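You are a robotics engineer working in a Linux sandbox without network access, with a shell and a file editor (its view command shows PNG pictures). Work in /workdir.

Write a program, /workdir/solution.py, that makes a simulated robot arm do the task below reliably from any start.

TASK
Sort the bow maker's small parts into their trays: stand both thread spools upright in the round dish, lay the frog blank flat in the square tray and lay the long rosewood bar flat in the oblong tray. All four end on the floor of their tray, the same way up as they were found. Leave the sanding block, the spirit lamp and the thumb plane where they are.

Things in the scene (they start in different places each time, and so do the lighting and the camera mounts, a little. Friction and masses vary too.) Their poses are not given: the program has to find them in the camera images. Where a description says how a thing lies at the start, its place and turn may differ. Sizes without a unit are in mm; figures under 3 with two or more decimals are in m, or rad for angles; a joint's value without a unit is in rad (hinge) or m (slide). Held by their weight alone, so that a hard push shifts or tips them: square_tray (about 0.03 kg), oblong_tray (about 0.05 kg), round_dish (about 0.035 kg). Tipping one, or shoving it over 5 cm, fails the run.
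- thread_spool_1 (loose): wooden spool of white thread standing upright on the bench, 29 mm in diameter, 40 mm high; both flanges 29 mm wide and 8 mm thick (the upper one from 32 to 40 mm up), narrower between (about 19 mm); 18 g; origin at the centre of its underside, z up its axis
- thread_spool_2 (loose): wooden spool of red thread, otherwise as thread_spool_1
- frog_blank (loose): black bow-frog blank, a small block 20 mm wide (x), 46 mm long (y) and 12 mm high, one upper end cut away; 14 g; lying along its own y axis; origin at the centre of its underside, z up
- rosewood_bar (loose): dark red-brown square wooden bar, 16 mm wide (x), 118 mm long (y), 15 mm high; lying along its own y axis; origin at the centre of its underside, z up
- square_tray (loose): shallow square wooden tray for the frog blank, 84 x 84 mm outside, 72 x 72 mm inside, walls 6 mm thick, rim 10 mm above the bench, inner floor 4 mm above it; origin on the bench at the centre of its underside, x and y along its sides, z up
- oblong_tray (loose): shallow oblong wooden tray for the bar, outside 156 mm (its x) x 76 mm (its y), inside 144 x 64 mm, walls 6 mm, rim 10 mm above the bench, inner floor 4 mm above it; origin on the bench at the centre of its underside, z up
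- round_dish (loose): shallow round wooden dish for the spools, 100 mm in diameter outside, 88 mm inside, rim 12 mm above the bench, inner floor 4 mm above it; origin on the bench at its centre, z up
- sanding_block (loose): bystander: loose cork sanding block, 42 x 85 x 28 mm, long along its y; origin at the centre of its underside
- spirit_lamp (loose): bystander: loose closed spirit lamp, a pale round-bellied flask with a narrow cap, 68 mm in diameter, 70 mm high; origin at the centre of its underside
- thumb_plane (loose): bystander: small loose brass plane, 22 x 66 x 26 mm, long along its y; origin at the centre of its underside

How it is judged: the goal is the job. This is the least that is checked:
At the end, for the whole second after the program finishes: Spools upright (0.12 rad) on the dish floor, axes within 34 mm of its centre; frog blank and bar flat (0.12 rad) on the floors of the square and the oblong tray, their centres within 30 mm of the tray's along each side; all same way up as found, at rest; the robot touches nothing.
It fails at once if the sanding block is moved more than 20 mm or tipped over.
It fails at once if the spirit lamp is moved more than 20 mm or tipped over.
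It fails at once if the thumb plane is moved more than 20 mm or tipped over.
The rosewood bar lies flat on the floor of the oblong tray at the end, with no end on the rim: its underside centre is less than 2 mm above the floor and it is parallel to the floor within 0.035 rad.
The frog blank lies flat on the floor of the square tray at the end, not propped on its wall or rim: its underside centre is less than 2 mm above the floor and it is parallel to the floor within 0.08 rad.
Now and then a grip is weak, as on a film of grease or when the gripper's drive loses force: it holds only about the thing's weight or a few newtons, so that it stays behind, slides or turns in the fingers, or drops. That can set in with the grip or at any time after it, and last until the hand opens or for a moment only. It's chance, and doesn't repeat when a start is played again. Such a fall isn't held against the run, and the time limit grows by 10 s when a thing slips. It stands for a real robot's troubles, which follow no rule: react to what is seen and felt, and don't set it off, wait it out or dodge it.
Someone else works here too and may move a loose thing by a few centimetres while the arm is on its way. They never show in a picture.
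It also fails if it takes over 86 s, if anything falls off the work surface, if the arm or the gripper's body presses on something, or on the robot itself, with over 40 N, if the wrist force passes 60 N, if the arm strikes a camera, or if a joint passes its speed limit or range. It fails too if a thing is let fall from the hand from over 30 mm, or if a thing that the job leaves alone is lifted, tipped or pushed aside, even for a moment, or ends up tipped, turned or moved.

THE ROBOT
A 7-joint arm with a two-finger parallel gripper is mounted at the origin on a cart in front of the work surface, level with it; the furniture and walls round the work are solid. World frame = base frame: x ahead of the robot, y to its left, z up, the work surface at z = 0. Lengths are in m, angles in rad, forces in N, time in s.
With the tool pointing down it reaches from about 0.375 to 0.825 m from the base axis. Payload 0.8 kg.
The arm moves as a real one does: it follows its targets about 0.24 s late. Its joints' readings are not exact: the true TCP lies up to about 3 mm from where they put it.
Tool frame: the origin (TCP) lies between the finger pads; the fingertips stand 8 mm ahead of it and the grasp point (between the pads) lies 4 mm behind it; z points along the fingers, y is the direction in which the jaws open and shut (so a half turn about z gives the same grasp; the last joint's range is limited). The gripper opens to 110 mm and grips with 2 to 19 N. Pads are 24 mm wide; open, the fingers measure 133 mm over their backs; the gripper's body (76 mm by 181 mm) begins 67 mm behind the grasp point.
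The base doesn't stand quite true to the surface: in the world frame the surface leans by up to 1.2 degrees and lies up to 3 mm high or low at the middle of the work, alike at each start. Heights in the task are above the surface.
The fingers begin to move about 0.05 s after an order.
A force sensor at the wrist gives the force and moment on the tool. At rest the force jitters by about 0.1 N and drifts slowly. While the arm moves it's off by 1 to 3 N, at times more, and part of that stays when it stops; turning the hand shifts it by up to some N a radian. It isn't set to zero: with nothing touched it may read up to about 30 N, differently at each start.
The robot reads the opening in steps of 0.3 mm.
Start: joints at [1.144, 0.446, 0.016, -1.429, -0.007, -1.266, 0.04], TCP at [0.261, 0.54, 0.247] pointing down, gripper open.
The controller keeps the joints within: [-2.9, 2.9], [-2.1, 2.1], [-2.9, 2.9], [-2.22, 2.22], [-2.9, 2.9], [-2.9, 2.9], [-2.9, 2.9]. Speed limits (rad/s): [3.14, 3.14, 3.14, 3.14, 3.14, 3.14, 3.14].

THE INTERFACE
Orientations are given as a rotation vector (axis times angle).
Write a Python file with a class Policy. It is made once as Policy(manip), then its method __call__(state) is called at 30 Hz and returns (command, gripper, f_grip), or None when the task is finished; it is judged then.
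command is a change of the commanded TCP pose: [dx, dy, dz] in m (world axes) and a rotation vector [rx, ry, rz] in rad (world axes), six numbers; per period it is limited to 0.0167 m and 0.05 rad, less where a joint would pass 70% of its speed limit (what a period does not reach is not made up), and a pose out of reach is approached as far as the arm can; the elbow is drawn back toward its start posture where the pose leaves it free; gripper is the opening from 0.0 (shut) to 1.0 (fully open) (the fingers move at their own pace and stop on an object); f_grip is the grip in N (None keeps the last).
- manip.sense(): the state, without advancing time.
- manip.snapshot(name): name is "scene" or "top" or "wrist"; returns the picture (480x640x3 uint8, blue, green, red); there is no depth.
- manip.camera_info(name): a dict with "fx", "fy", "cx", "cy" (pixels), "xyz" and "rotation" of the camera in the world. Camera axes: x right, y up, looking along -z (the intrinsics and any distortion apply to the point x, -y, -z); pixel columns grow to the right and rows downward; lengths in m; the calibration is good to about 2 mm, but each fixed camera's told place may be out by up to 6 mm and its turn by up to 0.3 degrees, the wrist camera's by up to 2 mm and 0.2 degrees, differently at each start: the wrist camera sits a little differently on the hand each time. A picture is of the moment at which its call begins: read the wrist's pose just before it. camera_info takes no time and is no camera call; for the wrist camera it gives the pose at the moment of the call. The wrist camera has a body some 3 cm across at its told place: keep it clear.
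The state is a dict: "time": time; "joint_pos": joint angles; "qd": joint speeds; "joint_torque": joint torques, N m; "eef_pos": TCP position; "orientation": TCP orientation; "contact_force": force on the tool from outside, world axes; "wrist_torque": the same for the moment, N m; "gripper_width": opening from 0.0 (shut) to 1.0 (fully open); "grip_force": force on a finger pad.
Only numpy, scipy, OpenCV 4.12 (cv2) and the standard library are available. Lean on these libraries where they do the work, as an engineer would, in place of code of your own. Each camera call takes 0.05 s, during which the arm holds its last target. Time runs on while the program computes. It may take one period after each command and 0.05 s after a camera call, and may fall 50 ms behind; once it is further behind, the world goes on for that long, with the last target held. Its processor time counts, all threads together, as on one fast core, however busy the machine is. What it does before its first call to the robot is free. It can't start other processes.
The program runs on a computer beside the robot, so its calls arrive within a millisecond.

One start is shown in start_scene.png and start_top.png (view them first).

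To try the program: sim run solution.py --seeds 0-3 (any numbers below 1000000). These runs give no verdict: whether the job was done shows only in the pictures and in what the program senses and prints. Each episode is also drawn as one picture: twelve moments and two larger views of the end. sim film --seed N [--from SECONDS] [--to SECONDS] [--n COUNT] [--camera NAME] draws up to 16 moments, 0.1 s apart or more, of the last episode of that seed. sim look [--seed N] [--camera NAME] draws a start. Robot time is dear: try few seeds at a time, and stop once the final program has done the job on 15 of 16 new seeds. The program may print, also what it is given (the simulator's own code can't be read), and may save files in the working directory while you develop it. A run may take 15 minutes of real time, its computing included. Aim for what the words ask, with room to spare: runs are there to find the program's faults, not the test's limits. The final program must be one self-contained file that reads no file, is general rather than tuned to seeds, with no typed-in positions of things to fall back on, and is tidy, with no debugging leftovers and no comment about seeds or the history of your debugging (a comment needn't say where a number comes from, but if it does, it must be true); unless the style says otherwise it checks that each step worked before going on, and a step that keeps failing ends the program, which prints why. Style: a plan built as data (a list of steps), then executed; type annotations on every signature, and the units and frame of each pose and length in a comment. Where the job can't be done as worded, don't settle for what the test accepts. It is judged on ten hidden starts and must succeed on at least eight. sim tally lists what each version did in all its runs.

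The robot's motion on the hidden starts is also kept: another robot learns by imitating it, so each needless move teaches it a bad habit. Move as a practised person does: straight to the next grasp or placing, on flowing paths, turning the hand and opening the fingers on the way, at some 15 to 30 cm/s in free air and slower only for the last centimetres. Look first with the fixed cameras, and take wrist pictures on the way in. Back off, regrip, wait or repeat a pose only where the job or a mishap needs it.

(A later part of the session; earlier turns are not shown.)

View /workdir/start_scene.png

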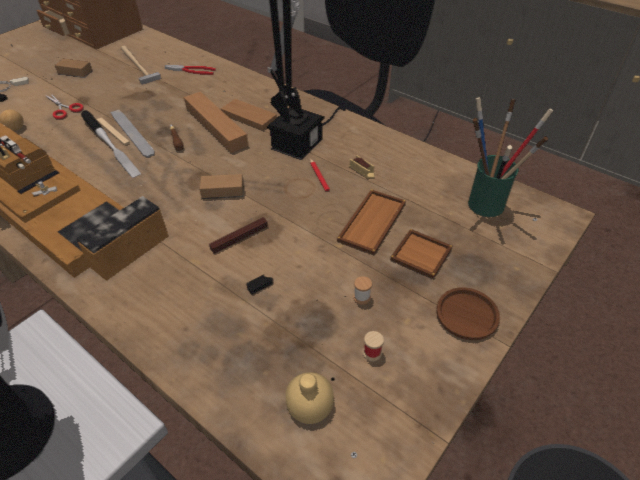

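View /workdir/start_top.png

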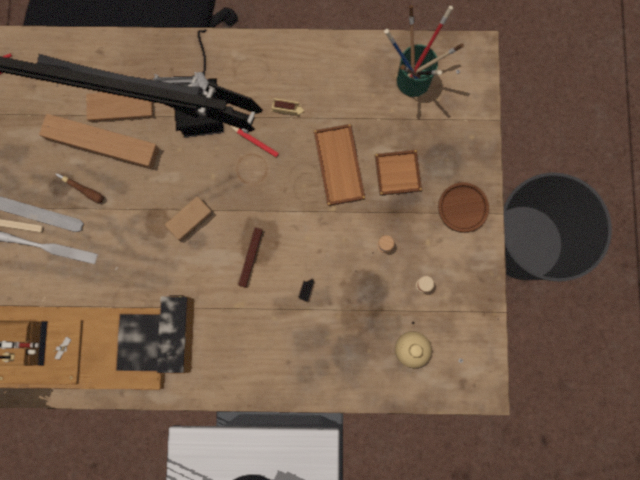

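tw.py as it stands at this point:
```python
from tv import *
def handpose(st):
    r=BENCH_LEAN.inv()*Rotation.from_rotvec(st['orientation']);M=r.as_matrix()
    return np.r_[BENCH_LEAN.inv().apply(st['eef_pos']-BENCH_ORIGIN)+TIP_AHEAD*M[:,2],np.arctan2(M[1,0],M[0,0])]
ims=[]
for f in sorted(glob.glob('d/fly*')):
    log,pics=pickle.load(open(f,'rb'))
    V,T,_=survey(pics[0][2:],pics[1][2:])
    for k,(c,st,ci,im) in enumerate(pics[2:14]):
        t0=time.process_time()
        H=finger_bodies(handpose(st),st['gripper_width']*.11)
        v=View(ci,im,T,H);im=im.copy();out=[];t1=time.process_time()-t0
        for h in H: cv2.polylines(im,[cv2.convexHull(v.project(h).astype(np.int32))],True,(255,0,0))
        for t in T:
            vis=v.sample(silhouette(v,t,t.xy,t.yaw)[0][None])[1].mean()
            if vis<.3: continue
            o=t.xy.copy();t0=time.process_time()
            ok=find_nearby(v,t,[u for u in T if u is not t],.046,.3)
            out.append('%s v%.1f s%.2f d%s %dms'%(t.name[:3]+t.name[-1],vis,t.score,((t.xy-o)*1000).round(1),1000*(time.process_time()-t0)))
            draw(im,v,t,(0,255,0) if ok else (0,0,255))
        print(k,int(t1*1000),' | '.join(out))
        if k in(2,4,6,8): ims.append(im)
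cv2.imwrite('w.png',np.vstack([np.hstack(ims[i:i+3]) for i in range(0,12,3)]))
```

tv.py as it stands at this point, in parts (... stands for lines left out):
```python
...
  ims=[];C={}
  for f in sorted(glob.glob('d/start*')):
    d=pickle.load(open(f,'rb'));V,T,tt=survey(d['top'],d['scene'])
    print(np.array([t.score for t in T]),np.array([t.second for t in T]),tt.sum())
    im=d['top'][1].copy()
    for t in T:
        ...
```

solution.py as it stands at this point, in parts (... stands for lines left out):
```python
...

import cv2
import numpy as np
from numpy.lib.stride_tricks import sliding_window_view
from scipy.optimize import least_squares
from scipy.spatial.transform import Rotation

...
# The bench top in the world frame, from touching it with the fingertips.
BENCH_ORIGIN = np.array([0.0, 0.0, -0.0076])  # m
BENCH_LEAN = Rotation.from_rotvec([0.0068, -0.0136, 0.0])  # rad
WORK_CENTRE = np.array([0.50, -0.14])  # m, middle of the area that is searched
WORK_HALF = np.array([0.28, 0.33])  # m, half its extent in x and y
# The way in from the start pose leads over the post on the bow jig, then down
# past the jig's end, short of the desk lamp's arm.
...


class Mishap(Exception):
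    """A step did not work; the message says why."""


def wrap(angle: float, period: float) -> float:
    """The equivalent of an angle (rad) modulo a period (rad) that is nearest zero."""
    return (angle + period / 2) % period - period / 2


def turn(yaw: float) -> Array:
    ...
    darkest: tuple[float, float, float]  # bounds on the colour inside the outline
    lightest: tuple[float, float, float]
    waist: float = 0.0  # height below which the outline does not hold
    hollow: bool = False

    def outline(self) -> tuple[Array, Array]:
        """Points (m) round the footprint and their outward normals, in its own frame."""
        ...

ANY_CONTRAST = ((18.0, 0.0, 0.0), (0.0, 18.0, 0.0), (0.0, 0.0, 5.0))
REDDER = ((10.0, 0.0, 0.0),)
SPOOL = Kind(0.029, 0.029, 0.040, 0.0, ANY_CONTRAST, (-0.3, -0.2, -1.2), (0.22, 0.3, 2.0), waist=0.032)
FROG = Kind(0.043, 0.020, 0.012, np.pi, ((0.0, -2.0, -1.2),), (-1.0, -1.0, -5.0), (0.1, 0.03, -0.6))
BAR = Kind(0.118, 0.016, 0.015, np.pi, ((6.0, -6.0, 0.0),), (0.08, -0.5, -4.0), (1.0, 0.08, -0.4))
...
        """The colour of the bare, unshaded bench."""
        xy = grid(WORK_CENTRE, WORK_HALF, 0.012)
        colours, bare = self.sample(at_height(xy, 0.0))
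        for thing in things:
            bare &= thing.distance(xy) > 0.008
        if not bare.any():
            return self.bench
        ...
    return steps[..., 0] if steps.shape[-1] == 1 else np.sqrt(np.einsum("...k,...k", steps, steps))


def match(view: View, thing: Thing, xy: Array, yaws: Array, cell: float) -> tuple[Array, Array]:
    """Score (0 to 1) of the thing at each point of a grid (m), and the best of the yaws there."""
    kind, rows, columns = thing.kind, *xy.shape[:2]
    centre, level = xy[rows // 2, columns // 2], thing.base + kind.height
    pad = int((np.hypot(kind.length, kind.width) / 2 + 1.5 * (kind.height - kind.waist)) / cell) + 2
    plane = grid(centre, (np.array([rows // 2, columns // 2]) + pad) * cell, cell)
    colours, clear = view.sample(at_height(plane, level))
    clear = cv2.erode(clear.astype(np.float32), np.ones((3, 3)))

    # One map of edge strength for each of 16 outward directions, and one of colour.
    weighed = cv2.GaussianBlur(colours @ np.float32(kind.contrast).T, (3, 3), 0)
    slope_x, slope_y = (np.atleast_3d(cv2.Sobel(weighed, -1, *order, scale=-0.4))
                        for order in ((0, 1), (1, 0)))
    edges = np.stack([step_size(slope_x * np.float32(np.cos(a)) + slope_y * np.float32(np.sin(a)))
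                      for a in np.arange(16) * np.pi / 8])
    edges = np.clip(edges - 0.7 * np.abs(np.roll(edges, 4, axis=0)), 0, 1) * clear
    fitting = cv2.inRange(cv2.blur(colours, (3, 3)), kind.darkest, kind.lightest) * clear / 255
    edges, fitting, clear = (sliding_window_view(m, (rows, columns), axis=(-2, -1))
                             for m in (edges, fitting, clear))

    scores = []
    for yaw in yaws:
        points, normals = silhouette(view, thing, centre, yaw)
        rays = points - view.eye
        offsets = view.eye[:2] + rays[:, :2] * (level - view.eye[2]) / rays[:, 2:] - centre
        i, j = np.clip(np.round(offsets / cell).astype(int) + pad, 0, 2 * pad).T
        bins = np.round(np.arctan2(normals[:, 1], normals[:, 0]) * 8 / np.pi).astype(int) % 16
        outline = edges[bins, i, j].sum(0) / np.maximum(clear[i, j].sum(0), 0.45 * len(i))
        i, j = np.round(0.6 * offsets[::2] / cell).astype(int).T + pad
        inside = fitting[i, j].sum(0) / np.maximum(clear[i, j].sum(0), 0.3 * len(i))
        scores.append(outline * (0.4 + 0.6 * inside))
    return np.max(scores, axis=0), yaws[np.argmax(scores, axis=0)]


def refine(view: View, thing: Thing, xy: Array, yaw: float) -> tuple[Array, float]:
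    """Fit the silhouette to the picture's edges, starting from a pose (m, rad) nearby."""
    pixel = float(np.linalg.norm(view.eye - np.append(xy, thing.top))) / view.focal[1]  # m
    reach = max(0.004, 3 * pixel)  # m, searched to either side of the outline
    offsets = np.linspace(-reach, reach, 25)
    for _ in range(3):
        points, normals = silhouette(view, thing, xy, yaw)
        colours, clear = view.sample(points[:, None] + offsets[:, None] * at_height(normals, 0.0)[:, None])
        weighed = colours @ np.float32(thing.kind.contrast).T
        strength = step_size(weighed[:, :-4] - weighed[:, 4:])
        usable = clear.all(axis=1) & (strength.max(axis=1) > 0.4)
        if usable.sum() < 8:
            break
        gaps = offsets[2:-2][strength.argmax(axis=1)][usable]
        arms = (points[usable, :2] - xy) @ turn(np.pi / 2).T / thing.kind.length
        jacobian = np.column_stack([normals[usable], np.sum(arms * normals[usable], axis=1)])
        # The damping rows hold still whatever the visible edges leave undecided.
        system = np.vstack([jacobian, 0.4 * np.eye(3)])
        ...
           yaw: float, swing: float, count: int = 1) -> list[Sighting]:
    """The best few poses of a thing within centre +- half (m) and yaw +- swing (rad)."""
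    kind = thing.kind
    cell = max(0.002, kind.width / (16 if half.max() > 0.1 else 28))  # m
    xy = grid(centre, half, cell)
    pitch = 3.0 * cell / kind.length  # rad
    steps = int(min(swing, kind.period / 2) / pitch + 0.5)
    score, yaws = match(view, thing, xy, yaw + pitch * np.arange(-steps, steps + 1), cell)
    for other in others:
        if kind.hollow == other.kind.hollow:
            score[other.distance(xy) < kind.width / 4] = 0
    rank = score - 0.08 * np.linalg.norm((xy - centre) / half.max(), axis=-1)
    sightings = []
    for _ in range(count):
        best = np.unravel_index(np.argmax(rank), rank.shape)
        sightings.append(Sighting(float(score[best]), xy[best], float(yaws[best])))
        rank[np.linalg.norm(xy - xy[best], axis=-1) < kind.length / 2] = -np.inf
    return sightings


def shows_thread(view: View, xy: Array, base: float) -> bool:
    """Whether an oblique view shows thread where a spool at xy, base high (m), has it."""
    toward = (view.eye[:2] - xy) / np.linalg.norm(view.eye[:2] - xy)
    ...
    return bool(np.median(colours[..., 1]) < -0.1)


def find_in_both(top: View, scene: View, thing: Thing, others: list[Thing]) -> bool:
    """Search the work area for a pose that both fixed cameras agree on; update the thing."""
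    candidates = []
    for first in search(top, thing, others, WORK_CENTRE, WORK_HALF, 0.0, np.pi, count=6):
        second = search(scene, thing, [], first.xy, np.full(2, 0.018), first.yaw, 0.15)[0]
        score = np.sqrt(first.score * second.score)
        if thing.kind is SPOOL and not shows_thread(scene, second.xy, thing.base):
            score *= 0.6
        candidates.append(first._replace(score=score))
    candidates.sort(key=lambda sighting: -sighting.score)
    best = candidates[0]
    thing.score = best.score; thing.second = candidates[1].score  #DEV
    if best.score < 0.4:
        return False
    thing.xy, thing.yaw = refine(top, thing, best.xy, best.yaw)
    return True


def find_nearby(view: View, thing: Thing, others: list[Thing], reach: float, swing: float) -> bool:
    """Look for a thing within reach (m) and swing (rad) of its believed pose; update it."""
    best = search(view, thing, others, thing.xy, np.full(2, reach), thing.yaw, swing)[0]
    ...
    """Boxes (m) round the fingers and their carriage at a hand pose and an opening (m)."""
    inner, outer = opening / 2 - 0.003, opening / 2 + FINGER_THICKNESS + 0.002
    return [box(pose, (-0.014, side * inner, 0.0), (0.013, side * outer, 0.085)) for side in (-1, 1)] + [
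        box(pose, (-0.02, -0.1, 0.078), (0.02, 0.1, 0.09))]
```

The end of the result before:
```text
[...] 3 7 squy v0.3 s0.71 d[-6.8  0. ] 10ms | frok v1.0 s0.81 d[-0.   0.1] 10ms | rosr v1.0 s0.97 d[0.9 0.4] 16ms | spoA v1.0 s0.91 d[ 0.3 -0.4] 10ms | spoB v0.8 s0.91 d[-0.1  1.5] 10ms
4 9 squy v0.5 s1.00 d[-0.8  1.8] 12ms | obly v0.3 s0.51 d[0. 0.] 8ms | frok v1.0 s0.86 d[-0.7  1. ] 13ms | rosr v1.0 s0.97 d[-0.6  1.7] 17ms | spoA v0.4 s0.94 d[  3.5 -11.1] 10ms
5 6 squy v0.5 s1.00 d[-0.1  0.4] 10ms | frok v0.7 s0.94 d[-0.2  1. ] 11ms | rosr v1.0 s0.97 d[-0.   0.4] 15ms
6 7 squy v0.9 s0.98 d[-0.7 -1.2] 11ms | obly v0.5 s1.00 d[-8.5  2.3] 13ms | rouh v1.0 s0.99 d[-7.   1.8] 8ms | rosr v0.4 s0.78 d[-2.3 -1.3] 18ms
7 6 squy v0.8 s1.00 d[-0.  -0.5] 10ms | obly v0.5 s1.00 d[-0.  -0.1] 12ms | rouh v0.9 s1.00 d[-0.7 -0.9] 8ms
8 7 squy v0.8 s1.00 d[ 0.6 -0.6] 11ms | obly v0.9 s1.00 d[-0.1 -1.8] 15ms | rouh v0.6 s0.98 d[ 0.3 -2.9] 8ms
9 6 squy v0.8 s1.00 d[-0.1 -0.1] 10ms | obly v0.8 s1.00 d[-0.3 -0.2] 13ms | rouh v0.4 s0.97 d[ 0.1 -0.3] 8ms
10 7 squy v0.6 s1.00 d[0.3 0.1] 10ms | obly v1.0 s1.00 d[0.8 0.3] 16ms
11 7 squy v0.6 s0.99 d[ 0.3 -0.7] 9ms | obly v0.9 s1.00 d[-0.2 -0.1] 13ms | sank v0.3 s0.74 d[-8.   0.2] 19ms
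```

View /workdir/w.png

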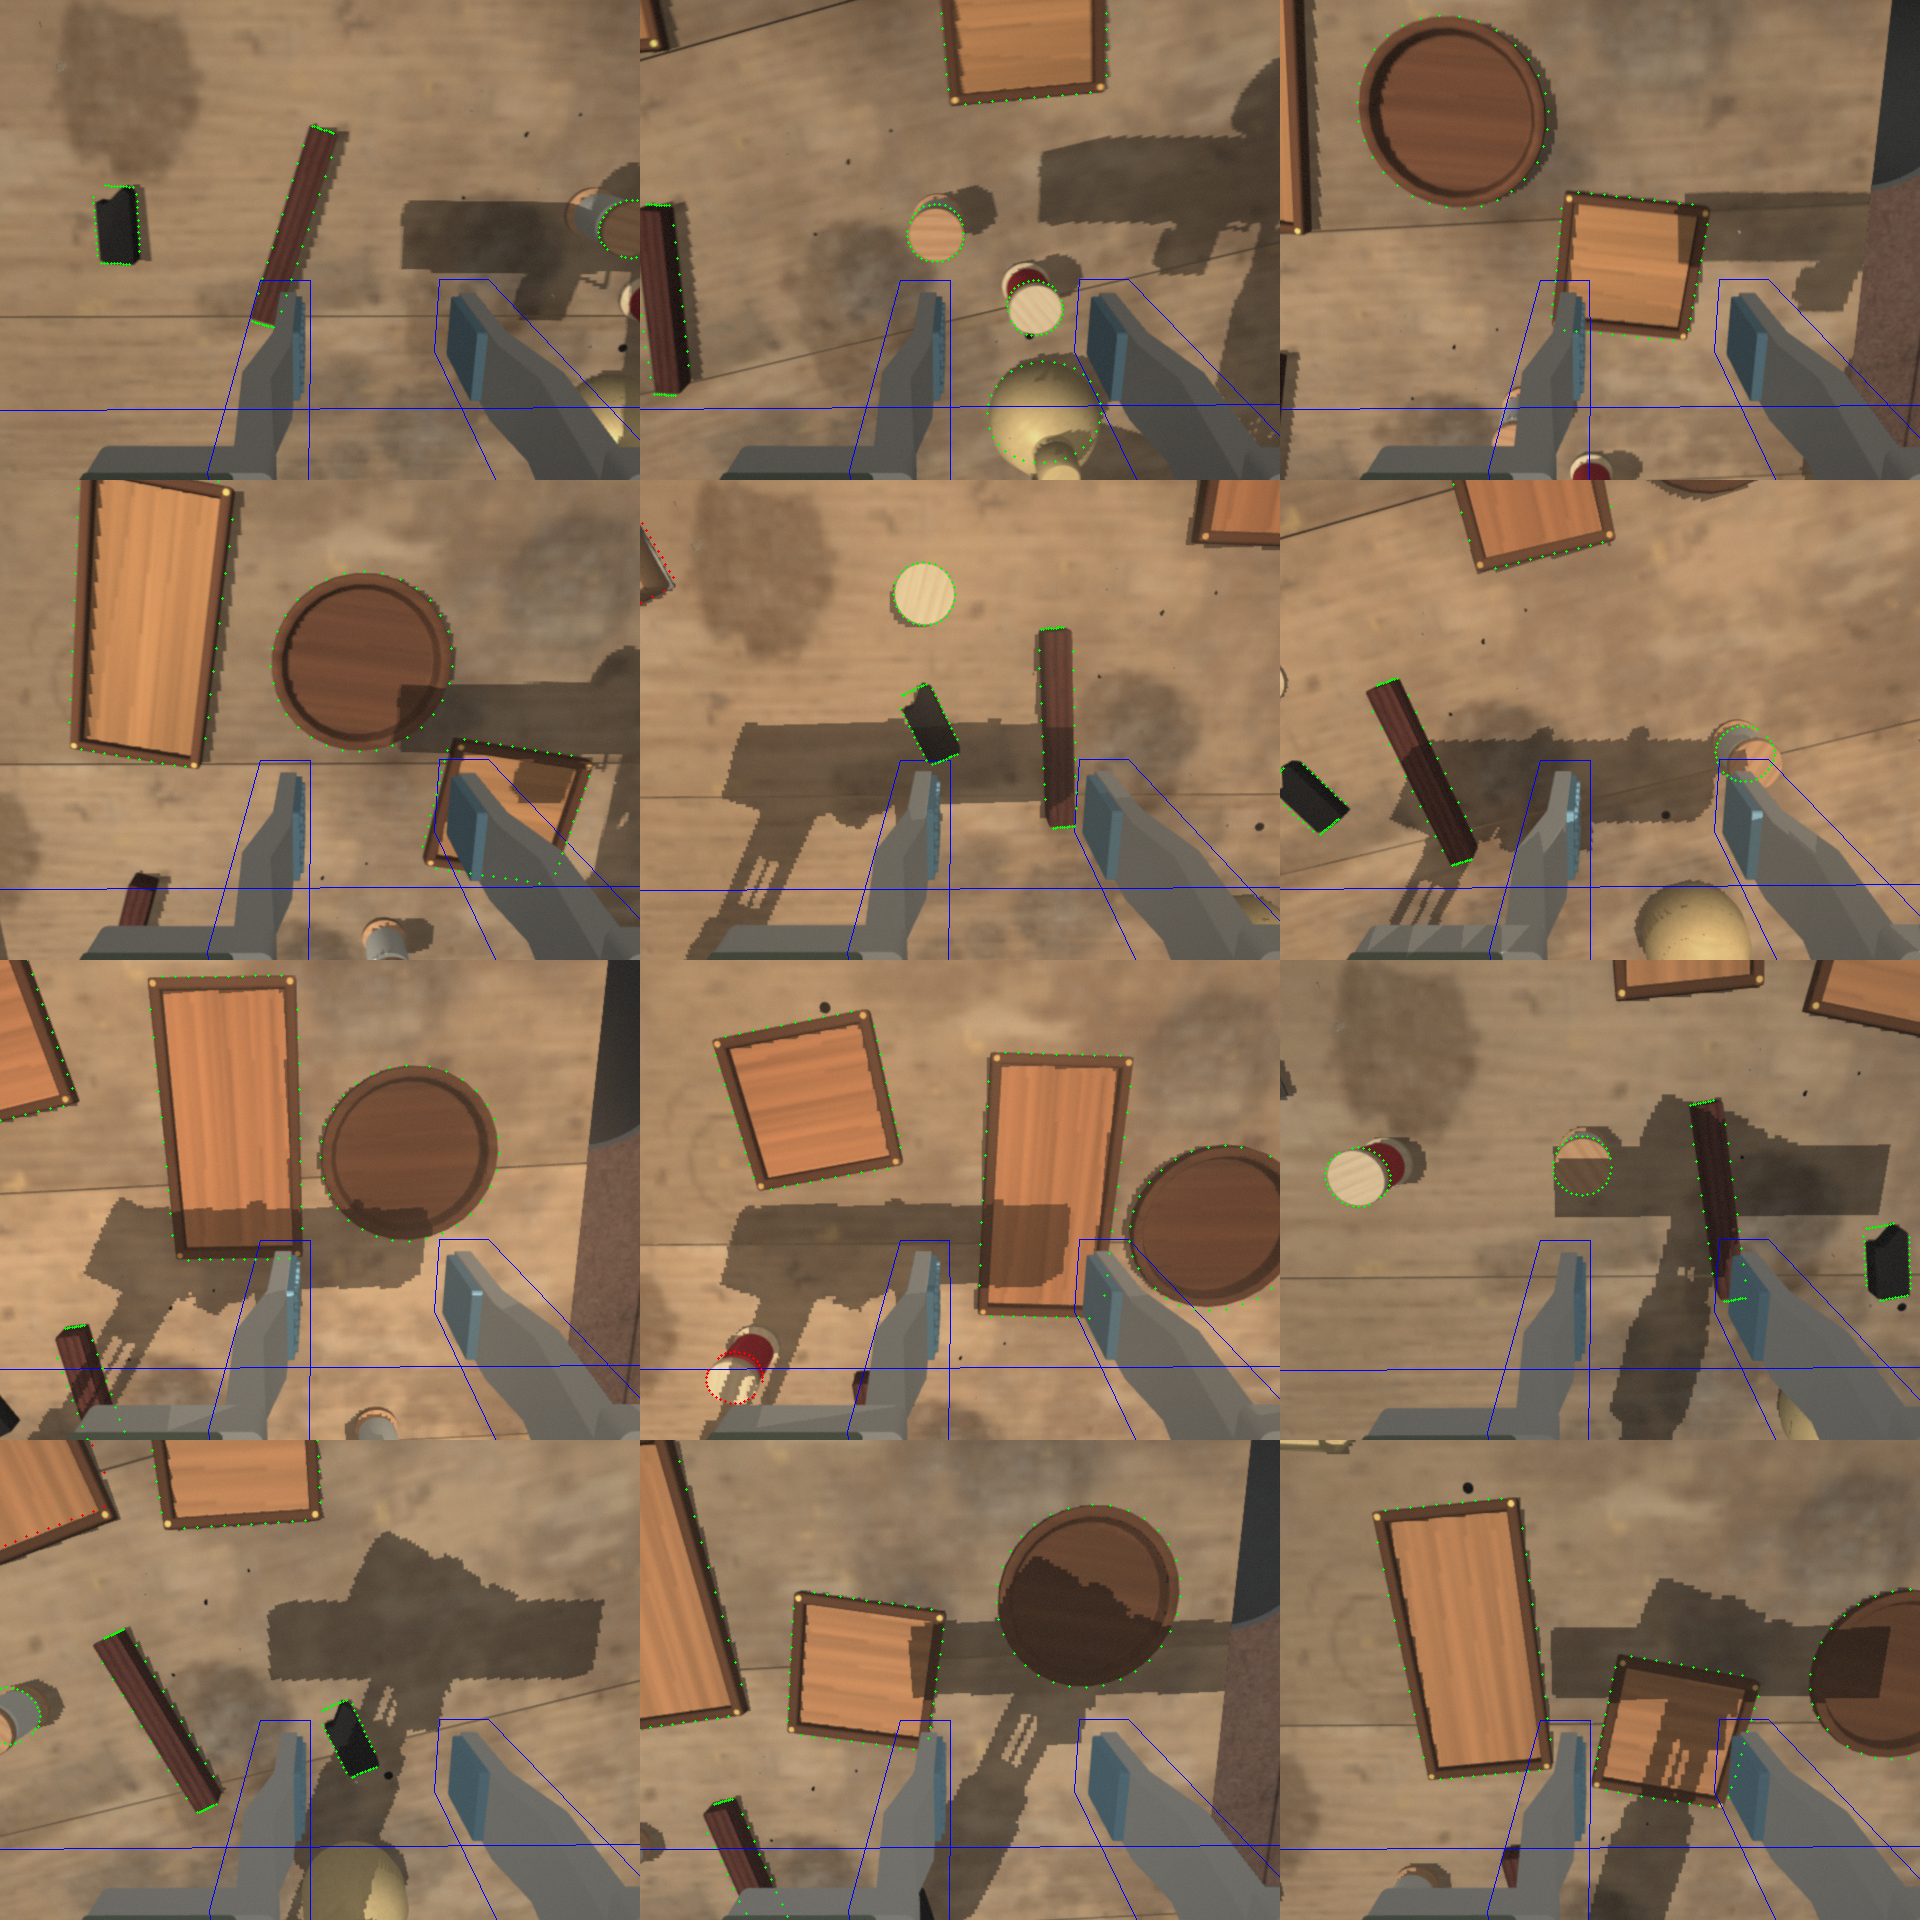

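```bash
cd /workdir; python3 - <<'E'
s=open('solution.py').read()
a=s.index('def match(');b=s.index('def refine(')
s=s[:a]+'''def match(view: View, thing: Thing, xy: Array, yaws: Array, cell: float) -> tuple[Array, Array]:
    """Score (0 to 1) of the thing at each point of a grid (m), and the best of the yaws there."""
    kind, rows, columns = thing.kind, *xy.shape[:2]
    centre, level = xy[rows // 2, columns // 2], thing.base + kind.height
    toward = view.eye[:2] - centre
    slant = np.linalg.norm(toward) / (view.eye[2] - level)  # tangent of the view's angle from upright
    pad = int((np.hypot(kind.length, kind.width) / 2 + min(slant, 2.0) * kind.height) / cell) + 2
    plane = grid(centre, (np.array([rows // 2, columns // 2]) + pad) * cell, cell)
    colours, clear = view.sample(at_height(plane, level))
    clear = cv2.erode(clear.astype(np.float32), np.ones((3, 3)))

    def cells(points: Array) -> Array:
        """Where points (m) of a thing at the centre show in the plane, as index offsets."""
        rays = points - view.eye
        shown = view.eye[:2] + rays[:, :2] * (level - view.eye[2]) / rays[:, 2:]
        return np.clip(np.round((shown - centre) / cell).astype(int) + pad, 0, 2 * pad).T

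    def total(maps: Array, *index: Array) -> Array:
        """For each grid point, the sum of the maps at these index offsets from it."""
        result = np.zeros((rows, columns), np.float32)
        for *layer, i, j in zip(*(part.tolist() for part in index)):
            result += maps[(*layer, slice(i, i + rows), slice(j, j + columns))]
        return result

    # One map of edge strength for each of 16 outward directions, and one of colour.
    weighed = cv2.GaussianBlur(cv2.transform(colours, np.float32(kind.contrast)), (3, 3), 0)
    slope_x, slope_y = (cv2.Sobel(weighed, -1, *order, scale=-0.4) for order in ((0, 1), (1, 0)))
    edges = np.stack([step_size(np.atleast_3d(cv2.addWeighted(slope_x, np.cos(a), slope_y, np.sin(a), 0)))
                      for a in np.arange(16) * np.pi / 8])
    edges = np.clip(edges - 0.7 * np.abs(np.roll(edges, 4, axis=0)), 0, 1) * clear
    fitting = (cv2.inRange(cv2.blur(colours, (3, 3)), kind.darkest, kind.lightest) > 0) * clear

    scores = []
    for yaw in yaws:
        points, normals = silhouette(view, thing, centre, yaw)
        rim = cells(points)
        core = cells(at_height(centre + 0.65 * (points[::3, :2] - centre), level))
        bins = np.round(np.arctan2(normals[:, 1], normals[:, 0]) * 8 / np.pi).astype(int) % 16
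        outline = total(edges, bins, *rim) / np.maximum(total(clear, *rim), kind.needed * rim.shape[1])
        inside = total(fitting, *core) / np.maximum(total(clear, *core), 0.3 * core.shape[1])
        scores.append(outline * (0.3 + 0.7 * inside))
    score = np.max(scores, axis=0)
    if kind is SPOOL and slant > 0.35:  # the thread shows, and both threads are bluer than wood
        front = np.array([turn(angle) @ toward for angle in (-0.4, 0.0, 0.4)]) / np.linalg.norm(toward)
        thread = cells(at_height(centre + 0.010 * front, thing.base + 0.014))
        score *= 1 - 0.1 * total((colours[..., 1] > -0.1) * clear, *thread)
    return score, yaws[np.argmax(scores, axis=0)]


'''+s[b:]
a=s.index('def shows_thread(');b=s.index('def find_nearby(')
s=s[:a]+'''def find_in_both(top: View, scene: View, thing: Thing, others: list[Thing]) -> bool:
    """Search the work area for a pose that both fixed cameras agree on; update the thing."""
    best = Sighting(0.0, thing.xy, thing.yaw)
    for first in search(top, thing, others, WORK_CENTRE, WORK_HALF, 0.0, np.pi, count=8):
        if np.sqrt(first.score) < best.score + 0.03:
            continue
        second = search(scene, thing, [], first.xy, np.full(2, 0.018), first.yaw, 0.15)[0]
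        if np.sqrt(first.score * second.score) > best.score:
            best = first._replace(score=np.sqrt(first.score * second.score))
    thing.score = best.score  #DEV
    if best.score < 0.45:
        return False
    thing.xy, thing.yaw = refine(top, thing, best.xy, best.yaw)
    return True


'''+s[b:]
s=s.replace("from numpy.lib.stride_tricks import sliding_window_view\n","")
s=s.replace("    hollow: bool = False\n","    needed: float = 0.45  # share of the outline that must be in sight\n    hollow: bool = False\n")
s=s.replace("(-0.3, -0.2, -1.2), (0.22, 0.3, 2.0), waist=0.032)","(-0.3, -0.14, -1.2), (0.22, 0.3, 2.0),\n             waist=0.032, needed=0.75)")
s=s.replace("(-0.02, -0.1, 0.078), (0.02, 0.1, 0.09)","(-0.014, -0.1, 0.08), (0.014, 0.1, 0.09)")
s=s.replace("""        rank[np.linalg.norm(xy - xy[best], axis=-1) < kind.length / 2] = -np.inf
""","""        cv2.circle(rank, (int(best[1]), int(best[0])), int(kind.length / 2 / cell), -1.0, -1)
""")
s=s.replace("""        if kind.hollow == other.kind.hollow:
""","""        near = np.all(np.abs(other.xy - centre) < half + other.kind.length)
        if near and kind.hollow == other.kind.hollow:
""")
s=s.replace("""        for thing in things:
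            bare &= thing.distance(xy) > 0.008""","""        for thing in things:
            bare[bare] = thing.distance(xy[bare]) > 0.008""")
s=s.replace("kind.width / (16 if half.max() > 0.1 else 28))","kind.width / (12 if half.max() > 0.1 else 28))")
s=s.replace("""WORK_CENTRE = np.array([0.50, -0.14])""","WORK_CENTRE = np.array([0.48, -0.14])").replace("[0.28, 0.33]","[0.26, 0.32]")
s+='''

# ---------------------------------------------------------------------- motion
@dataclass(frozen=True)
class Stroke:
    """A straight move with smooth ramps. Strokes that overlap in time add up to a curve."""

    start: float  # s
    cruise: float  # s, the time the move would take without its ramps
    ramp: float  # s
    change: Array  # of the hand pose (m, m, m, rad)

    @property
    def end(self) -> float:
        """When (s) it is complete."""
        return self.start + self.cruise + self.ramp

    def done(self, now: float) -> Array:
        """The change of pose made by the time now (s)."""
        def ramped(t: float) -> float:
            """Distance after t (s) when easing up to unit speed."""
            u = min(max(t / self.ramp, 0.0), 1.0)
            return self.ramp * (u ** 3 - u ** 4 / 2) + max(t - self.ramp, 0.0)
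        return self.change * (ramped(now - self.start) - ramped(now - self.start - self.cruise)) / self.cruise


class Arm:
    """The hand's measured state, and the sum of strokes that it is told to follow."""

    def __init__(self, state: dict[str, Any]) -> None:
        self.read(state)
        self.origin = self.pose.copy()  # hand pose from which the strokes start
        self.strokes: list[Stroke] = []
        self.sent_position = np.array(state["eef_pos"])  # m, commanded TCP, world frame
        self.sent_rotation = Rotation.from_rotvec(state["orientation"])  # world frame
        self.wanted_opening = FULL_OPENING  # m

    def read(self, state: dict[str, Any]) -> None:
        """Take in the robot's state."""
        axes = (BENCH_LEAN.inv() * Rotation.from_rotvec(state["orientation"])).as_matrix()
        tips = BENCH_LEAN.inv().apply(state["eef_pos"] - BENCH_ORIGIN) + TIP_AHEAD * axes[:, 2]
        self.now = float(state["time"])  # s
        self.pose = np.append(tips, np.arctan2(axes[1, 0], axes[0, 0]))  # measured hand pose
        self.opening = float(state["gripper_width"]) * FULL_OPENING  # m
        self.grip = float(state["grip_force"])  # N
        self.force = np.array(state["contact_force"])  # N, world axes, not zeroed

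    @property
    def target(self) -> Array:
        """The hand pose asked for at this moment."""
        return self.origin + sum((stroke.done(self.now) for stroke in self.strokes), np.zeros(4))

    @property
    def goal(self) -> Array:
        """The hand pose at which the strokes end."""
        return self.origin + sum((stroke.change for stroke in self.strokes), np.zeros(4))

    def add(self, change: Array, speed: float, ramp: float, start: Optional[float] = None) -> Stroke:
        """Add a change of pose at a speed (m/s) with ramps (s), from a time (s) or at once."""
        cruise = max(np.linalg.norm(change[:3]) / speed, abs(change[3]) / TURN_SPEED, 0.02)
        self.strokes.append(Stroke(self.now if start is None else start, cruise, ramp, change))
        return self.strokes[-1]

    def go_level(self, z: float, speed: float, ramp: float, start: Optional[float] = None) -> Stroke:
        """Add the stroke that brings the fingertips to the height z (m)."""
        return self.add(np.array([0.0, 0.0, z - self.goal[2], 0.0]), speed, ramp, start)

    def go_over(self, pose: Array, ramp: float, start: Optional[float] = None) -> Stroke:
        """Add the level stroke that brings the hand over a pose."""
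        return self.add((pose - self.goal) * [1, 1, 0, 1], TRAVEL_SPEED, ramp, start)

    def stop_at(self, pose: Array) -> None:
        """Drop all strokes and make for a hand pose close by."""
        self.origin, self.strokes = self.target, []
        self.add(pose - self.origin, TRAVEL_SPEED, 0.05)

    def command(self) -> Array:
        """The change of the commanded TCP pose (m, rad; world axes) that follows the target."""
        self.origin = self.origin + sum(s.change for s in self.strokes if s.end <= self.now)
        self.strokes = [s for s in self.strokes if s.end > self.now]
        x, y, z, yaw = self.target
        shift = BENCH_LEAN.apply([x, y, z + TIP_AHEAD]) + BENCH_ORIGIN - self.sent_position
        rotation = BENCH_LEAN * Rotation.from_euler("xz", [np.pi, yaw])
        twist = (rotation * self.sent_rotation.inv()).as_rotvec()
        shift /= max(1.0, np.linalg.norm(shift) / MAX_STEP)
        twist /= max(1.0, np.linalg.norm(twist) / MAX_TURN)
        self.sent_position += shift
        self.sent_rotation = Rotation.from_rotvec(twist) * self.sent_rotation
        return np.concatenate([shift, twist])


# -------------------------------------------------------------------- planning
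class Aim(NamedTuple):
    """Where the hand is to go, and how."""

    pose: Array  # hand pose (m, m, m, rad)
    opening: float  # m, of the fingers there, when they are not gripping
    cost: float = 0.0  # how awkward it is, as m of travel


@dataclass(frozen=True)
class Step:
    """One entry of the plan: a method of Policy, and the part it handles."""

    action: str
    part: str = ""


def finger_prints(pose: Array, opening: float) -> Array:
    """xy points (m) that cover what lies under the fingers at a hand pose and an opening (m)."""
    across = opening / 2 + FINGER_THICKNESS * np.array([0.0, 0.5, 1.0])
    local = itertools.product(FINGER_WIDTH * np.linspace(-0.5, 0.5, 4), np.append(across, -across))
    return pose[:2] + np.array(list(local)) @ turn(pose[3]).T


def headings(yaw: float, period: float, xy: Array) -> list[float]:
    """The hand yaws (rad) equivalent to yaw, modulo period, that suit the arm over xy (m)."""
    outward = float(np.arctan2(xy[1], xy[0]))
    yaws = yaw + period * np.arange(-round(2 * np.pi / period), round(2 * np.pi / period) + 1)
    return [float(option) for option in yaws if abs(option - outward) <= 1.75]


def plan_grasp(part: Thing, others: list[Thing], preferred: float) -> Aim:
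    """The grasp that keeps the fingers off the other things, with a yaw (rad) near the preferred."""
    kind = part.kind
    ideal = part.base + (0.018 if kind is SPOOL else TIP_CLEARANCE)  # m; a spool is held by its upper flange
    others = [other for other in others if other.distance(part.xy) < 0.08]
    yaws = headings(part.yaw, np.pi, part.xy) if kind.period else headings(preferred, np.pi / 10, part.xy)
    shifts = (0.0, -0.012, 0.012) if kind is BAR else (0.0,)  # m, along the part
    aims = []
    for yaw, shift, slack in itertools.product(yaws, shifts, (0.026, 0.016, 0.009)):
        cost = 0.05 * abs(yaw - preferred) + 5 * abs(shift) + 5 * (0.026 - slack)
        if aims and cost >= min(aim.cost for aim in aims):
            continue
        pose = np.append(part.xy + turn(yaw) @ [shift, 0.0], [ideal, yaw])
        prints = np.vstack([finger_prints(pose, kind.width + slack), finger_prints(pose, kind.width)])
        pose[2] = max(ideal, relief(others, prints, 0.003) + TIP_CLEARANCE)
        cost += 40 * (pose[2] - ideal) + 0.04 * (relief(others, prints, 0.010) > pose[2])
        aims.append(Aim(pose, kind.width + slack, cost))
    return min(aims, key=lambda aim: aim.cost)


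def is_home(part: Thing, things: dict[str, Thing]) -> bool:
    """Whether a part lies wholly on its tray's floor and, if a spool, leaves room for the other."""
    tray = things[HOMES[part.name]]
    if tray.distance(part.footprint()).max() > -TRAY_WALL + 0.001:
        return False
    return part.kind is not SPOOL or np.linalg.norm(part.xy - tray.xy) > 0.009


def make_plan(things: dict[str, Thing]) -> list[Step]:
    """The steps of the job, with the parts in the order of least travel and least crowding."""
    crowding: dict[tuple[str, frozenset[str]], float] = {}

    def cost(order: tuple[str, ...]) -> float:
        """Empty travel (m) plus the awkwardness of the grasps."""
        result, here = 0.0, GATEWAY[:2]
        for index, name in enumerate(order):
            part = things[name]
            near = frozenset(n for n in things if n not in order[:index + 1]
                             and things[n].distance(part.xy) < 0.08)
            if (name, near) not in crowding:
                crowding[name, near] = plan_grasp(part, [things[n] for n in near], 0.0).cost
            result += np.linalg.norm(part.xy - here) + crowding[name, near]
            here = things[HOMES[name]].xy
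        return float(result)

    order = min(itertools.permutations(HOMES), key=cost)
    return [Step("enter"), *(Step(action, name) for name in order for action in ("grasp", "place")),
            Step("withdraw")]


# ------------------------------------------------------------------- execution
class Policy:
    """Plans the job and executes the plan, one control period per call."""

    def __init__(self, manip: Any) -> None:
        cv2.setNumThreads(1)
        self.manip = manip
        self.arm = Arm(manip.sense())
        self.things: dict[str, Thing] = {}
        self.held: Optional[Thing] = None
        self.hold = np.zeros(4)  # the held part's pose less the hand's, in the hand's axes (m, rad)
        self.picture_time = -np.inf  # s, of the last wrist picture
        self.routine = self.run()

    def __call__(self, state: dict[str, Any]) -> Optional[tuple[Array, float, float]]:
        self.arm.read(state)
        try:
            next(self.routine)
        except StopIteration:
            return None
        return self.arm.command(), self.arm.wanted_opening / FULL_OPENING, GRIP_FORCE

    def run(self) -> Routine:
        """Survey, plan and execute; after a mishap, put the steps that mend it first."""
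        missing = self.survey()
        if missing:
            print(f"Stopped: the fixed cameras do not show the {', '.join(missing)}.")
            return
        plan = make_plan(self.things)
        mishaps: Counter[str] = Counter()
        while plan:
            step = plan.pop(0)
            try:
                yield from getattr(self, step.action)(*([self.things[step.part]] if step.part else []))
            except Mishap as mishap:
                name = mishap.part or step.part
                print(f"{self.arm.now:.1f} s, {step.action} {name}: {mishap}")
                mishaps[name] += 1
                if mishaps[name] > MAX_MISHAPS or not name:
                    print("Stopped: this step keeps failing.")
                    return
                if step.action == "withdraw":
                    plan.append(step)
                plan = [Step(action, name) for action in ("recover", "grasp", "place")] + [
                    later for later in plan if later.part != name]
        print(f"{self.arm.now:.1f} s: all four parts are in their trays.")

    # ---- seeing
    def others(self, *left_out: Optional[Thing]) -> list[Thing]:
        """The things on the bench, but for those named and the one in the hand."""
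        return [thing for thing in self.things.values()
                if not any(thing is other for other in (*left_out, self.held))]

    def view(self, camera: str) -> View:
        """Take a picture; what the hand and its load hide is masked."""
        self.arm.read(self.manip.sense())
        pose, info = self.arm.pose, self.manip.camera_info(camera)
        hidden = finger_bodies(pose, self.arm.opening)
        if camera != "wrist":
            hidden.append(box(pose, (-0.045, -0.095, 0.075), (0.045, 0.095, 0.2)))
        if self.held:
            kind, (x, _, z, _) = self.held.kind, self.hold
            hidden.append(box(pose, (x - kind.length / 2 - 0.005, -kind.width / 2 - 0.003, z),
                              (x + kind.length / 2 + 0.005, kind.width / 2 + 0.003, z + kind.height)))
        return View(info, self.manip.snapshot(camera), self.others(), hidden)

    def survey(self) -> list[str]:
        """Find everything with the fixed cameras; return the names of needed things not found."""
        top, scene = self.view("top"), self.view("scene")
        for name, kind in KINDS.items():
            thing = Thing(name, kind, WORK_CENTRE)
            if find_in_both(top, scene, thing, self.others()):
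                self.things[name] = thing
        self.arm.read(self.manip.sense())
        return sorted({*HOMES, *HOMES.values()} - set(self.things))

    def settle(self, part: Thing) -> None:
        """Work out how high a part rests: on the bench, on a tray's floor or propped on a rim."""
        part.base = 0.0
        for tray in (thing for thing in self.others() if thing.kind.hollow):
            depth = tray.distance(part.footprint())
            if depth.max() < -TRAY_WALL + 0.002:
                part.base = TRAY_FLOOR
            elif depth.min() < -0.003:
                part.base = max(part.base, 0.7 * tray.top if depth.mean() < 0 else 0.4 * tray.top)

    def look(self, subject: Thing, reach: float = 0.046, swing: float = 0.45) -> None:
        """Take a wrist picture and update the subject, and the nearest other things in sight.

        The subject is sought within reach (m) and swing (rad) of its believed pose.
        """
        view = self.view("wrist")
        self.picture_time = self.arm.now
        in_sight = [thing for thing in self.others(subject) if view.sample(
            silhouette(view, thing, thing.xy, thing.yaw)[0][None])[1].mean() > thing.kind.needed + 0.1]
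        in_sight.sort(key=lambda thing: thing.distance(subject.xy))
        for thing in [subject, *in_sight[:2]]:
            scope = (reach, swing) if thing is subject else (0.04, 0.3)
            if find_nearby(view, thing, self.others(thing), *scope):
                thing.seen = self.picture_time
                if thing.name in HOMES:
                    self.settle(thing)
        self.arm.read(self.manip.sense())

    def glance(self, subject: Thing) -> bool:
        """Look if a picture is due and the hand is near the subject; say whether it did."""
        if (self.arm.now - self.picture_time < PICTURE_GAP
                or subject.distance(self.arm.pose[:2]) > 0.11 or self.arm.pose[2] > 0.22):
            return False
        self.look(subject)
        return True

    # ---- moving
    def tick(self, rest_force: Array) -> Routine:
        """Let one period pass; notice a knock, against rest_force (N), or a lost part."""
        yield
        if np.linalg.norm(self.arm.force - rest_force) > KNOCK_FORCE:
            self.arm.stop_at(self.arm.pose)
            raise Mishap("the hand knocked against something")
        if self.held and self.arm.opening < self.held.kind.width - 0.005:
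            raise Mishap("it slipped out of the fingers")

    def swept(self, pose: Array) -> Array:
        """xy points (m) under the fingers and their load at a hand pose."""
        if not self.held:
            return finger_prints(pose, max(self.arm.wanted_opening, 0.055))
        load = self.held.kind.outline()[0][::2] + self.hold[:2]
        return np.vstack([finger_prints(pose, self.arm.opening), pose[:2] + load @ turn(pose[3]).T])

    def travel_level(self, pose: Array, subject: Thing) -> float:
        """The fingertip height (m) at which the way to a hand pose over the subject is clear."""
        points = np.vstack([self.swept(p) for p in np.linspace(self.arm.goal, pose, 16)])
        tallest = max(thing.height_under(points, 0.004 if subject.distance(thing.xy) < 0 else 0.025)
                      for thing in self.others())
        if self.held:
            return max(CARRY_LEVEL, tallest + HEADROOM) - self.hold[2]
        return max(EMPTY_LEVEL, tallest + HEADROOM)

    def approach(self, subject: Thing, aim: Callable[[], Aim]) -> Routine:
        """Rise, cross and sink in one arc to where aim() says, following the subject by eye.

        Ends when the hand is down or, with a part in it, when that touches.
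        """
        arm, begun, rest_force = self.arm, self.arm.now, self.arm.force
        plan = aim()
        level = self.travel_level(plan.pose, subject)
        arm.go_level(level, LIFT_SPEED, 0.3)
        hanging = -self.hold[2] if self.held else 0.0  # m, of the load below the fingertips
        free = min(level - 0.002, hanging + max(0.006, relief(self.others(), self.swept(arm.goal), 0.02)))
        while arm.target[2] < free:
            yield from self.tick(rest_force)
        crossing = arm.go_over(plan.pose, 0.4)

        sinking, touch_force = False, arm.force[2]
        while True:
            yield from self.tick(rest_force)
            if not self.held and arm.pose[2] > free + 0.005 or sinking and not self.held:
                arm.wanted_opening = plan.opening
            above = arm.pose[2] - plan.pose[2]  # m
            if (above > 0.016 or not sinking) and self.glance(subject):
                plan = aim()
                change = plan.pose - arm.goal
                error = np.linalg.norm(change[:2]) + abs(change[3]) * subject.kind.length / 3  # m
                if sinking and error > 0.008:
                    sinking = False
                    arm.stop_at(arm.target)
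                if not sinking:
                    level = max(level, self.travel_level(plan.pose, subject))
                    arm.go_level(level, LIFT_SPEED, 0.3)
                if error > 0.0004:
                    arm.go_over(plan.pose, 0.3 if sinking else 0.4)
            remaining = arm.goal - arm.target
            if not sinking:
                if subject.seen < begun and arm.now > crossing.end + 1.2:
                    raise Mishap(f"the {subject.name} is not where it was")
                if (subject.seen >= begun and np.linalg.norm(remaining[:2]) < 0.022
                        and abs(remaining[3]) < 0.15):
                    sinking, touch_force = True, arm.force[2]
                    sink = arm.go_level(plan.pose[2] + TOUCH_ZONE, SINK_SPEED, 0.35)
                    arm.go_level(plan.pose[2], TOUCH_SPEED, 0.15, sink.end - 0.25)
            elif arm.force[2] - touch_force > TOUCH_FORCE and above < 0.03:
                arm.stop_at(np.array([*arm.goal[:2], arm.pose[2], arm.goal[3]]))
                if self.held or above < 0.004:
                    return
                raise Mishap("a finger came down on something")
            elif arm.pose[2] - arm.goal[2] < 0.0012 or arm.now > sink.end + 1.0:
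                return
            else:
                touch_force += 0.1 * (arm.force[2] - touch_force) * (above > 0.03)

    def wait_until(self, done: Callable[[], bool], limit: float) -> Routine:
        """Let periods pass until done() holds, for at most limit (s)."""
        deadline = self.arm.now + limit
        while not done() and self.arm.now < deadline:
            yield

    def let_go(self, part: Thing) -> None:
        """Note that a part has left the hand, at about the place under it."""
        pose = self.arm.pose
        part.xy, part.yaw = pose[:2] + turn(pose[3]) @ self.hold[:2], pose[3] + self.hold[3]
        part.seen, self.held = -np.inf, None
        self.settle(part)

    # ---- the steps of the plan
    def enter(self) -> Routine:
        """Swing in from the start pose; the next step takes over before the hand slows."""
        arm, rest_force = self.arm, self.arm.force
        arm.go_level(OVER_POST, LIFT_SPEED, 0.3)
        crossing = arm.go_over(GATEWAY, 0.5, arm.now + 0.1)
        arm.go_level(GATEWAY[2], LIFT_SPEED, 0.5, crossing.start + 0.5 * crossing.cruise)
        while arm.now < crossing.end - 0.48:
            yield from self.tick(rest_force)

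    def grasp(self, part: Thing) -> Routine:
        """Close the fingers on a part, unless it is in its tray already."""
        arm, tray = self.arm, self.things[HOMES[part.name]]
        if is_home(part, self.things):
            return
        preferred = 0.5 * (arm.goal[3] + np.arctan2(tray.xy[1], tray.xy[0]))
        plan = plan_grasp(part, self.others(part), preferred)

        def aim() -> Aim:
            """The grasp for the latest poses, keeping to the yaw already chosen."""
            nonlocal plan
            plan = plan_grasp(part, self.others(part), plan.pose[3])
            return plan

        yield from self.approach(part, aim)
        if arm.pose[2] > part.top - 0.003:
            raise Mishap("there is no room for the fingers beside it")
        arm.wanted_opening = 0.0
        yield from self.wait_until(lambda: arm.grip > 0.6 * GRIP_FORCE, 0.9)
        if abs(arm.opening - part.kind.width) > 0.004:
            raise Mishap(f"the fingers closed to {arm.opening * 1000:.0f} mm")
        along = float((part.xy - arm.pose[:2]) @ turn(arm.pose[3])[:, 0])
        self.held, self.hold = part, np.array([along, 0.0, part.base - arm.pose[2], 0.0])

    def plan_placing(self, part: Thing, preferred: float) -> Aim:
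        """The hand pose that sets the held part into its tray, with a yaw (rad) near the preferred."""
        tray = self.things[HOMES[part.name]]
        xy, yaw, period = tray.xy, tray.yaw, tray.kind.period
        if part.kind is SPOOL:  # the first stands at the far side, the second opposite the first
            first = [other for other in self.others() if other.kind is SPOOL and tray.distance(other.xy) < 0]
            if first:
                away = tray.xy - first[0].xy
                yaw, offset = np.arctan2(away[1], away[0]), max(SPOOL_SLOT, 0.035 - np.linalg.norm(away))
            else:
                yaw, offset = preferred, SPOOL_SLOT
            xy, period = xy + turn(yaw) @ [min(offset, 0.026), 0.0], np.pi
        yaw = min(headings(yaw, period, xy), key=lambda option: abs(option - preferred))
        tips = TRAY_FLOOR + max(-self.hold[2] - 0.0005, 0.0015)
        return Aim(np.append(xy - turn(yaw) @ self.hold[:2], [tips, yaw]), part.kind.width + 0.012)

    def place(self, part: Thing) -> Routine:
        """Set the held part down in its tray, let go, and see that it is there."""
        arm, tray = self.arm, self.things[HOMES[part.name]]
        if self.held is not part:
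            return
        outward = np.arctan2(tray.xy[1], tray.xy[0])
        plan = self.plan_placing(part, np.clip(arm.goal[3], outward - 0.5, outward + 0.5))

        def aim() -> Aim:
            """The placing for the latest poses, keeping to the yaw already chosen."""
            nonlocal plan
            plan = self.plan_placing(part, plan.pose[3])
            return plan

        yield from self.approach(tray, aim)
        self.let_go(part)
        arm.wanted_opening = plan.opening
        yield from self.wait_until(lambda: arm.opening > plan.opening - 0.005, 1.0)
        self.look(part, reach=0.02, swing=0.2)
        if part.seen < self.picture_time or not is_home(part, self.things):
            raise Mishap("it is not seen on the floor of its tray")

    def recover(self, part: Thing) -> Routine:
        """Get clear after a mishap and find the part and its tray again."""
        arm = self.arm
        if self.held and arm.opening > self.held.kind.width - 0.005:
            stroke = arm.go_level(arm.goal[2] + 0.02, LIFT_SPEED, 0.3)
            yield from self.wait_until(lambda: arm.now > stroke.end, 2.0)
            self.refind(self.things[HOMES[part.name]])
            return
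        if self.held:
            self.let_go(part)
            arm.stop_at(arm.pose)
        arm.wanted_opening = part.kind.width + 0.012
        yield from self.wait_until(lambda: arm.opening > part.kind.width + 0.005, 0.3)
        arm.go_level(0.09, LIFT_SPEED, 0.3)
        yield from self.wait_until(lambda: arm.pose[2] > 0.05, 1.5)
        arm.wanted_opening = part.kind.width + 0.04
        yield from self.wait_until(lambda: arm.pose[2] > 0.083, 1.0)
        self.look(part, reach=0.08, swing=np.pi)
        if part.seen < self.picture_time:
            self.refind(part)

    def refind(self, thing: Thing) -> None:
        """Look for a lost thing with the fixed cameras."""
        scene, top = self.view("scene"), self.view("top")
        others = self.others(thing)
        found = (find_nearby(scene, thing, others, 0.09, np.pi) or find_nearby(top, thing, others, 0.09, np.pi)
                 or find_in_both(top, scene, thing, others))
        self.arm.read(self.manip.sense())
        if not found:
            raise Mishap(f"no camera shows the {thing.name}")
        if thing.name in HOMES:
            self.settle(thing)

    def withdraw(self) -> Routine:
        """Lift the hand clear and check that every part is still in its tray."""
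        arm = self.arm
        arm.go_level(max(arm.goal[2], EMPTY_LEVEL + 0.015), LIFT_SPEED, 0.3)
        yield from self.wait_until(lambda: arm.pose[2] > arm.goal[2] - 0.004, 2.0)
        self.look(min((self.things[name] for name in HOMES), key=lambda part: part.distance(arm.pose[:2])))
        for name in HOMES:
            if not is_home(self.things[name], self.things):
                raise Mishap("it is no longer on the floor of its tray", name)
'''
s=s.replace('''    """A step did not work; the message says why."""
''','''    """A step did not work; the message says why."""

    def __init__(self, why: str, part: str = "") -> None:
        """part: the part concerned, if it is not the step's own."""
        super().__init__(why)
        self.part = part
''')
s=s.replace('''        if is_home(part, self.things):
            return
        preferred''','''        if self.held is part or is_home(part, self.things):
            return
        preferred''')
open('solution.py','w').write(s)
s=open('tv.py').read()
s=s.replace("np.array([t.second for t in T]),","")
open('tv.py','w').write(s)
E
OMP_NUM_THREADS=1 python3 tv.py;OMP_NUM_THREADS=1 python3 tw.py | grep -o "spo[AB] [^|]*" | paste - - -
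cat > mk.py <<'E'
s=open('solution.py').read()+'''

import pickle as _p, time as _t, builtins as _b
_Base=Policy
class _M:
    def __init__(s,m): s.m=m; s.pics=[]
    def sense(s): return s.m.sense()
    def camera_info(s,c): return s.m.camera_info(c)
    def snapshot(s,c):
        st,ci=s.m.sense(),s.m.camera_info(c); im=s.m.snapshot(c); s.pics.append([c,st,ci,im,None]); return im
class Policy(_Base):
    def __init__(s,m):
        s.log=[];s.ev=[];super().__init__(_M(m)); s.id='%.3f'%s.arm.force[0]; print('id',s.id)
    def dump(s): return [dict(vars(t),kind=None) for t in s.things.values()]
    def look(s,subject,*a,**k):
        held=s.held.name if s.held else None
        before=s.dump();super().look(subject,*a,**k); s.manip.pics[-1][4]=(subject.name,held,s.hold.copy(),before,s.dump())
    def survey(s):
        r=super().survey(); s.manip.pics[0][4]=s.dump(); print('survey %.2f'%s.arm.now,[round(float(t.score),2) for t in s.things.values()]); return r
    def approach(s,subject,aim):
        yield from super().approach(subject,aim)
        s.ev.append((s.arm.now,subject.name,s.arm.pose.copy(),s.arm.goal))
    def __call__(s,st):
        try: r=super().__call__(st)
        except Exception:
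            import traceback; print(traceback.format_exc()); r=None
        s.log.append((st,s.arm.pose.copy(),s.arm.target,s.arm.wanted_opening,s.held.name if s.held else None,None if r is None else r[0]))
        if r is None or st['time']>80: _p.dump((s.log,s.manip.pics,s.ev),open(f'd/run_{s.id}.pkl','wb'))
        return r
'''
open('dev.py','w').write(s)
E
```

```text
[0.98 0.99 0.99 0.69 0.91 0.99 0.9  0.95 0.95] 1.5897790500000002
[0.98 0.97 0.98 0.76 0.92 0.98 0.95 0.96 0.93] 1.3414501550000004
[0.99 0.99 0.96 0.74 0.89 0.96 0.95 0.95 0.94] 0.788082159
[0.99 0.98 0.99 0.71 0.88 0.99 0.92 0.96 0.98] 0.6913919769999994
[0.99 0.99 1.   0.8  0.91 0.98 0.98 0.97 0.93] 0.8679967140000011
[0.94 0.99 0.95 0.69 0.73 0.98 0.96 0.93 0.97] 0.861701069999997
[0.98 0.98 0.97 0.75 0.89 0.95 0.88 0.99 0.99] 0.7070649839999987
[0.94 0.99 0.96 0.73 0.92 1.   0.96 0.97 0.89] 0.6776724400000003
[0.99 0.97 0.99 0.74 0.75 0.98 0.93 0.95 0.98] 1.6143276620000009
[0.99 0.97 0.99 0.61 0.84 0.93 0.88 0.94 0.88] 0.6845779339999982
[0.97 1.   0.98 0.74 0.97 0.93 0.91 0.97 0.91] 0.6946406139999954
[0.96 0.95 0.97 0.69 0.83 0.91 0.9  0.92 0.95] 0.7226350209999968
square tray [ 0.1   0.14 -0.14] [0.18 0.18 0.03]
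oblong tray [ 0.11  0.13 -0.13] [0.18 0.18 0.04]
round dish [ 0.2   0.1  -0.72] [ 0.29  0.13 -0.51]
frog blank [-0.09 -0.2  -1.47] [ 0.02 -0.04 -0.9 ]
rosewood bar [ 0.23 -0.07 -1.  ] [ 0.37 -0.02 -0.73]
spool A [-0.2  -0.06  0.1 ] [0.06 0.06 0.35]
spool B [-0.16 -0.05  0.1 ] [0.05 0.06 0.36]
spirit lamp [-0.09  0.07  0.2 ] [-0.05  0.08  0.27]
sanding block [ 0.04  0.05 -0.01] [0.04 0.06 0.04]
spoA v1.0 s0.68 d[  7.7 -15.6] 10ms	spoA v1.0 s0.96 d[0.4 3. ] 9ms 	spoB v0.5 s0.54 d[0. 0.] 5ms
spoA v1.0 s0.98 d[0.5 1.6] 9ms 	spoB v1.0 s0.93 d[-9.5 -0.8] 9ms 	spoA v1.0 s0.91 d[-0.   0.8] 9ms 
spoB v1.0 s0.91 d[0.1 1. ] 10ms 	spoB v1.0 s0.71 d[ 0.7 -6.3] 10ms 	spoB v1.0 s0.63 d[-0.1  0.7] 10ms 
spoB v1.0 s1.00 d[-0.7  0.2] 7ms 	spoB v1.0 s0.96 d[ 0.3 -0.4] 8ms	spoA v0.5 s0.51 d[0. 0.] 5ms
spoA v0.8 s0.80 d[-1.  -5.7] 9ms	spoB v1.0 s0.82 d[-4.   0.5] 11ms	spoB v0.7 s0.80 d[0.7 1.6] 11ms
spoA v1.0 s0.90 d[-7.6 -2.9] 9ms 	spoB v1.0 s0.93 d[-9.3 -1.7] 9ms 	spoA v1.0 s0.98 d[0.2 0.9] 9ms 
spoB v1.0 s0.97 d[-0.1  0.1] 9ms 	spoA v1.0 s0.97 d[-0.3  1.7] 9ms 	spoB v1.0 s0.89 d[-0.9  1.4] 11ms
spoA v1.0 s0.91 d[ 0.6 -0.4] 9ms 	spoB v0.8 s0.88 d[-0.1  1.5] 10ms	spoA v0.4 s0.57 d[0. 0.] 5ms
```

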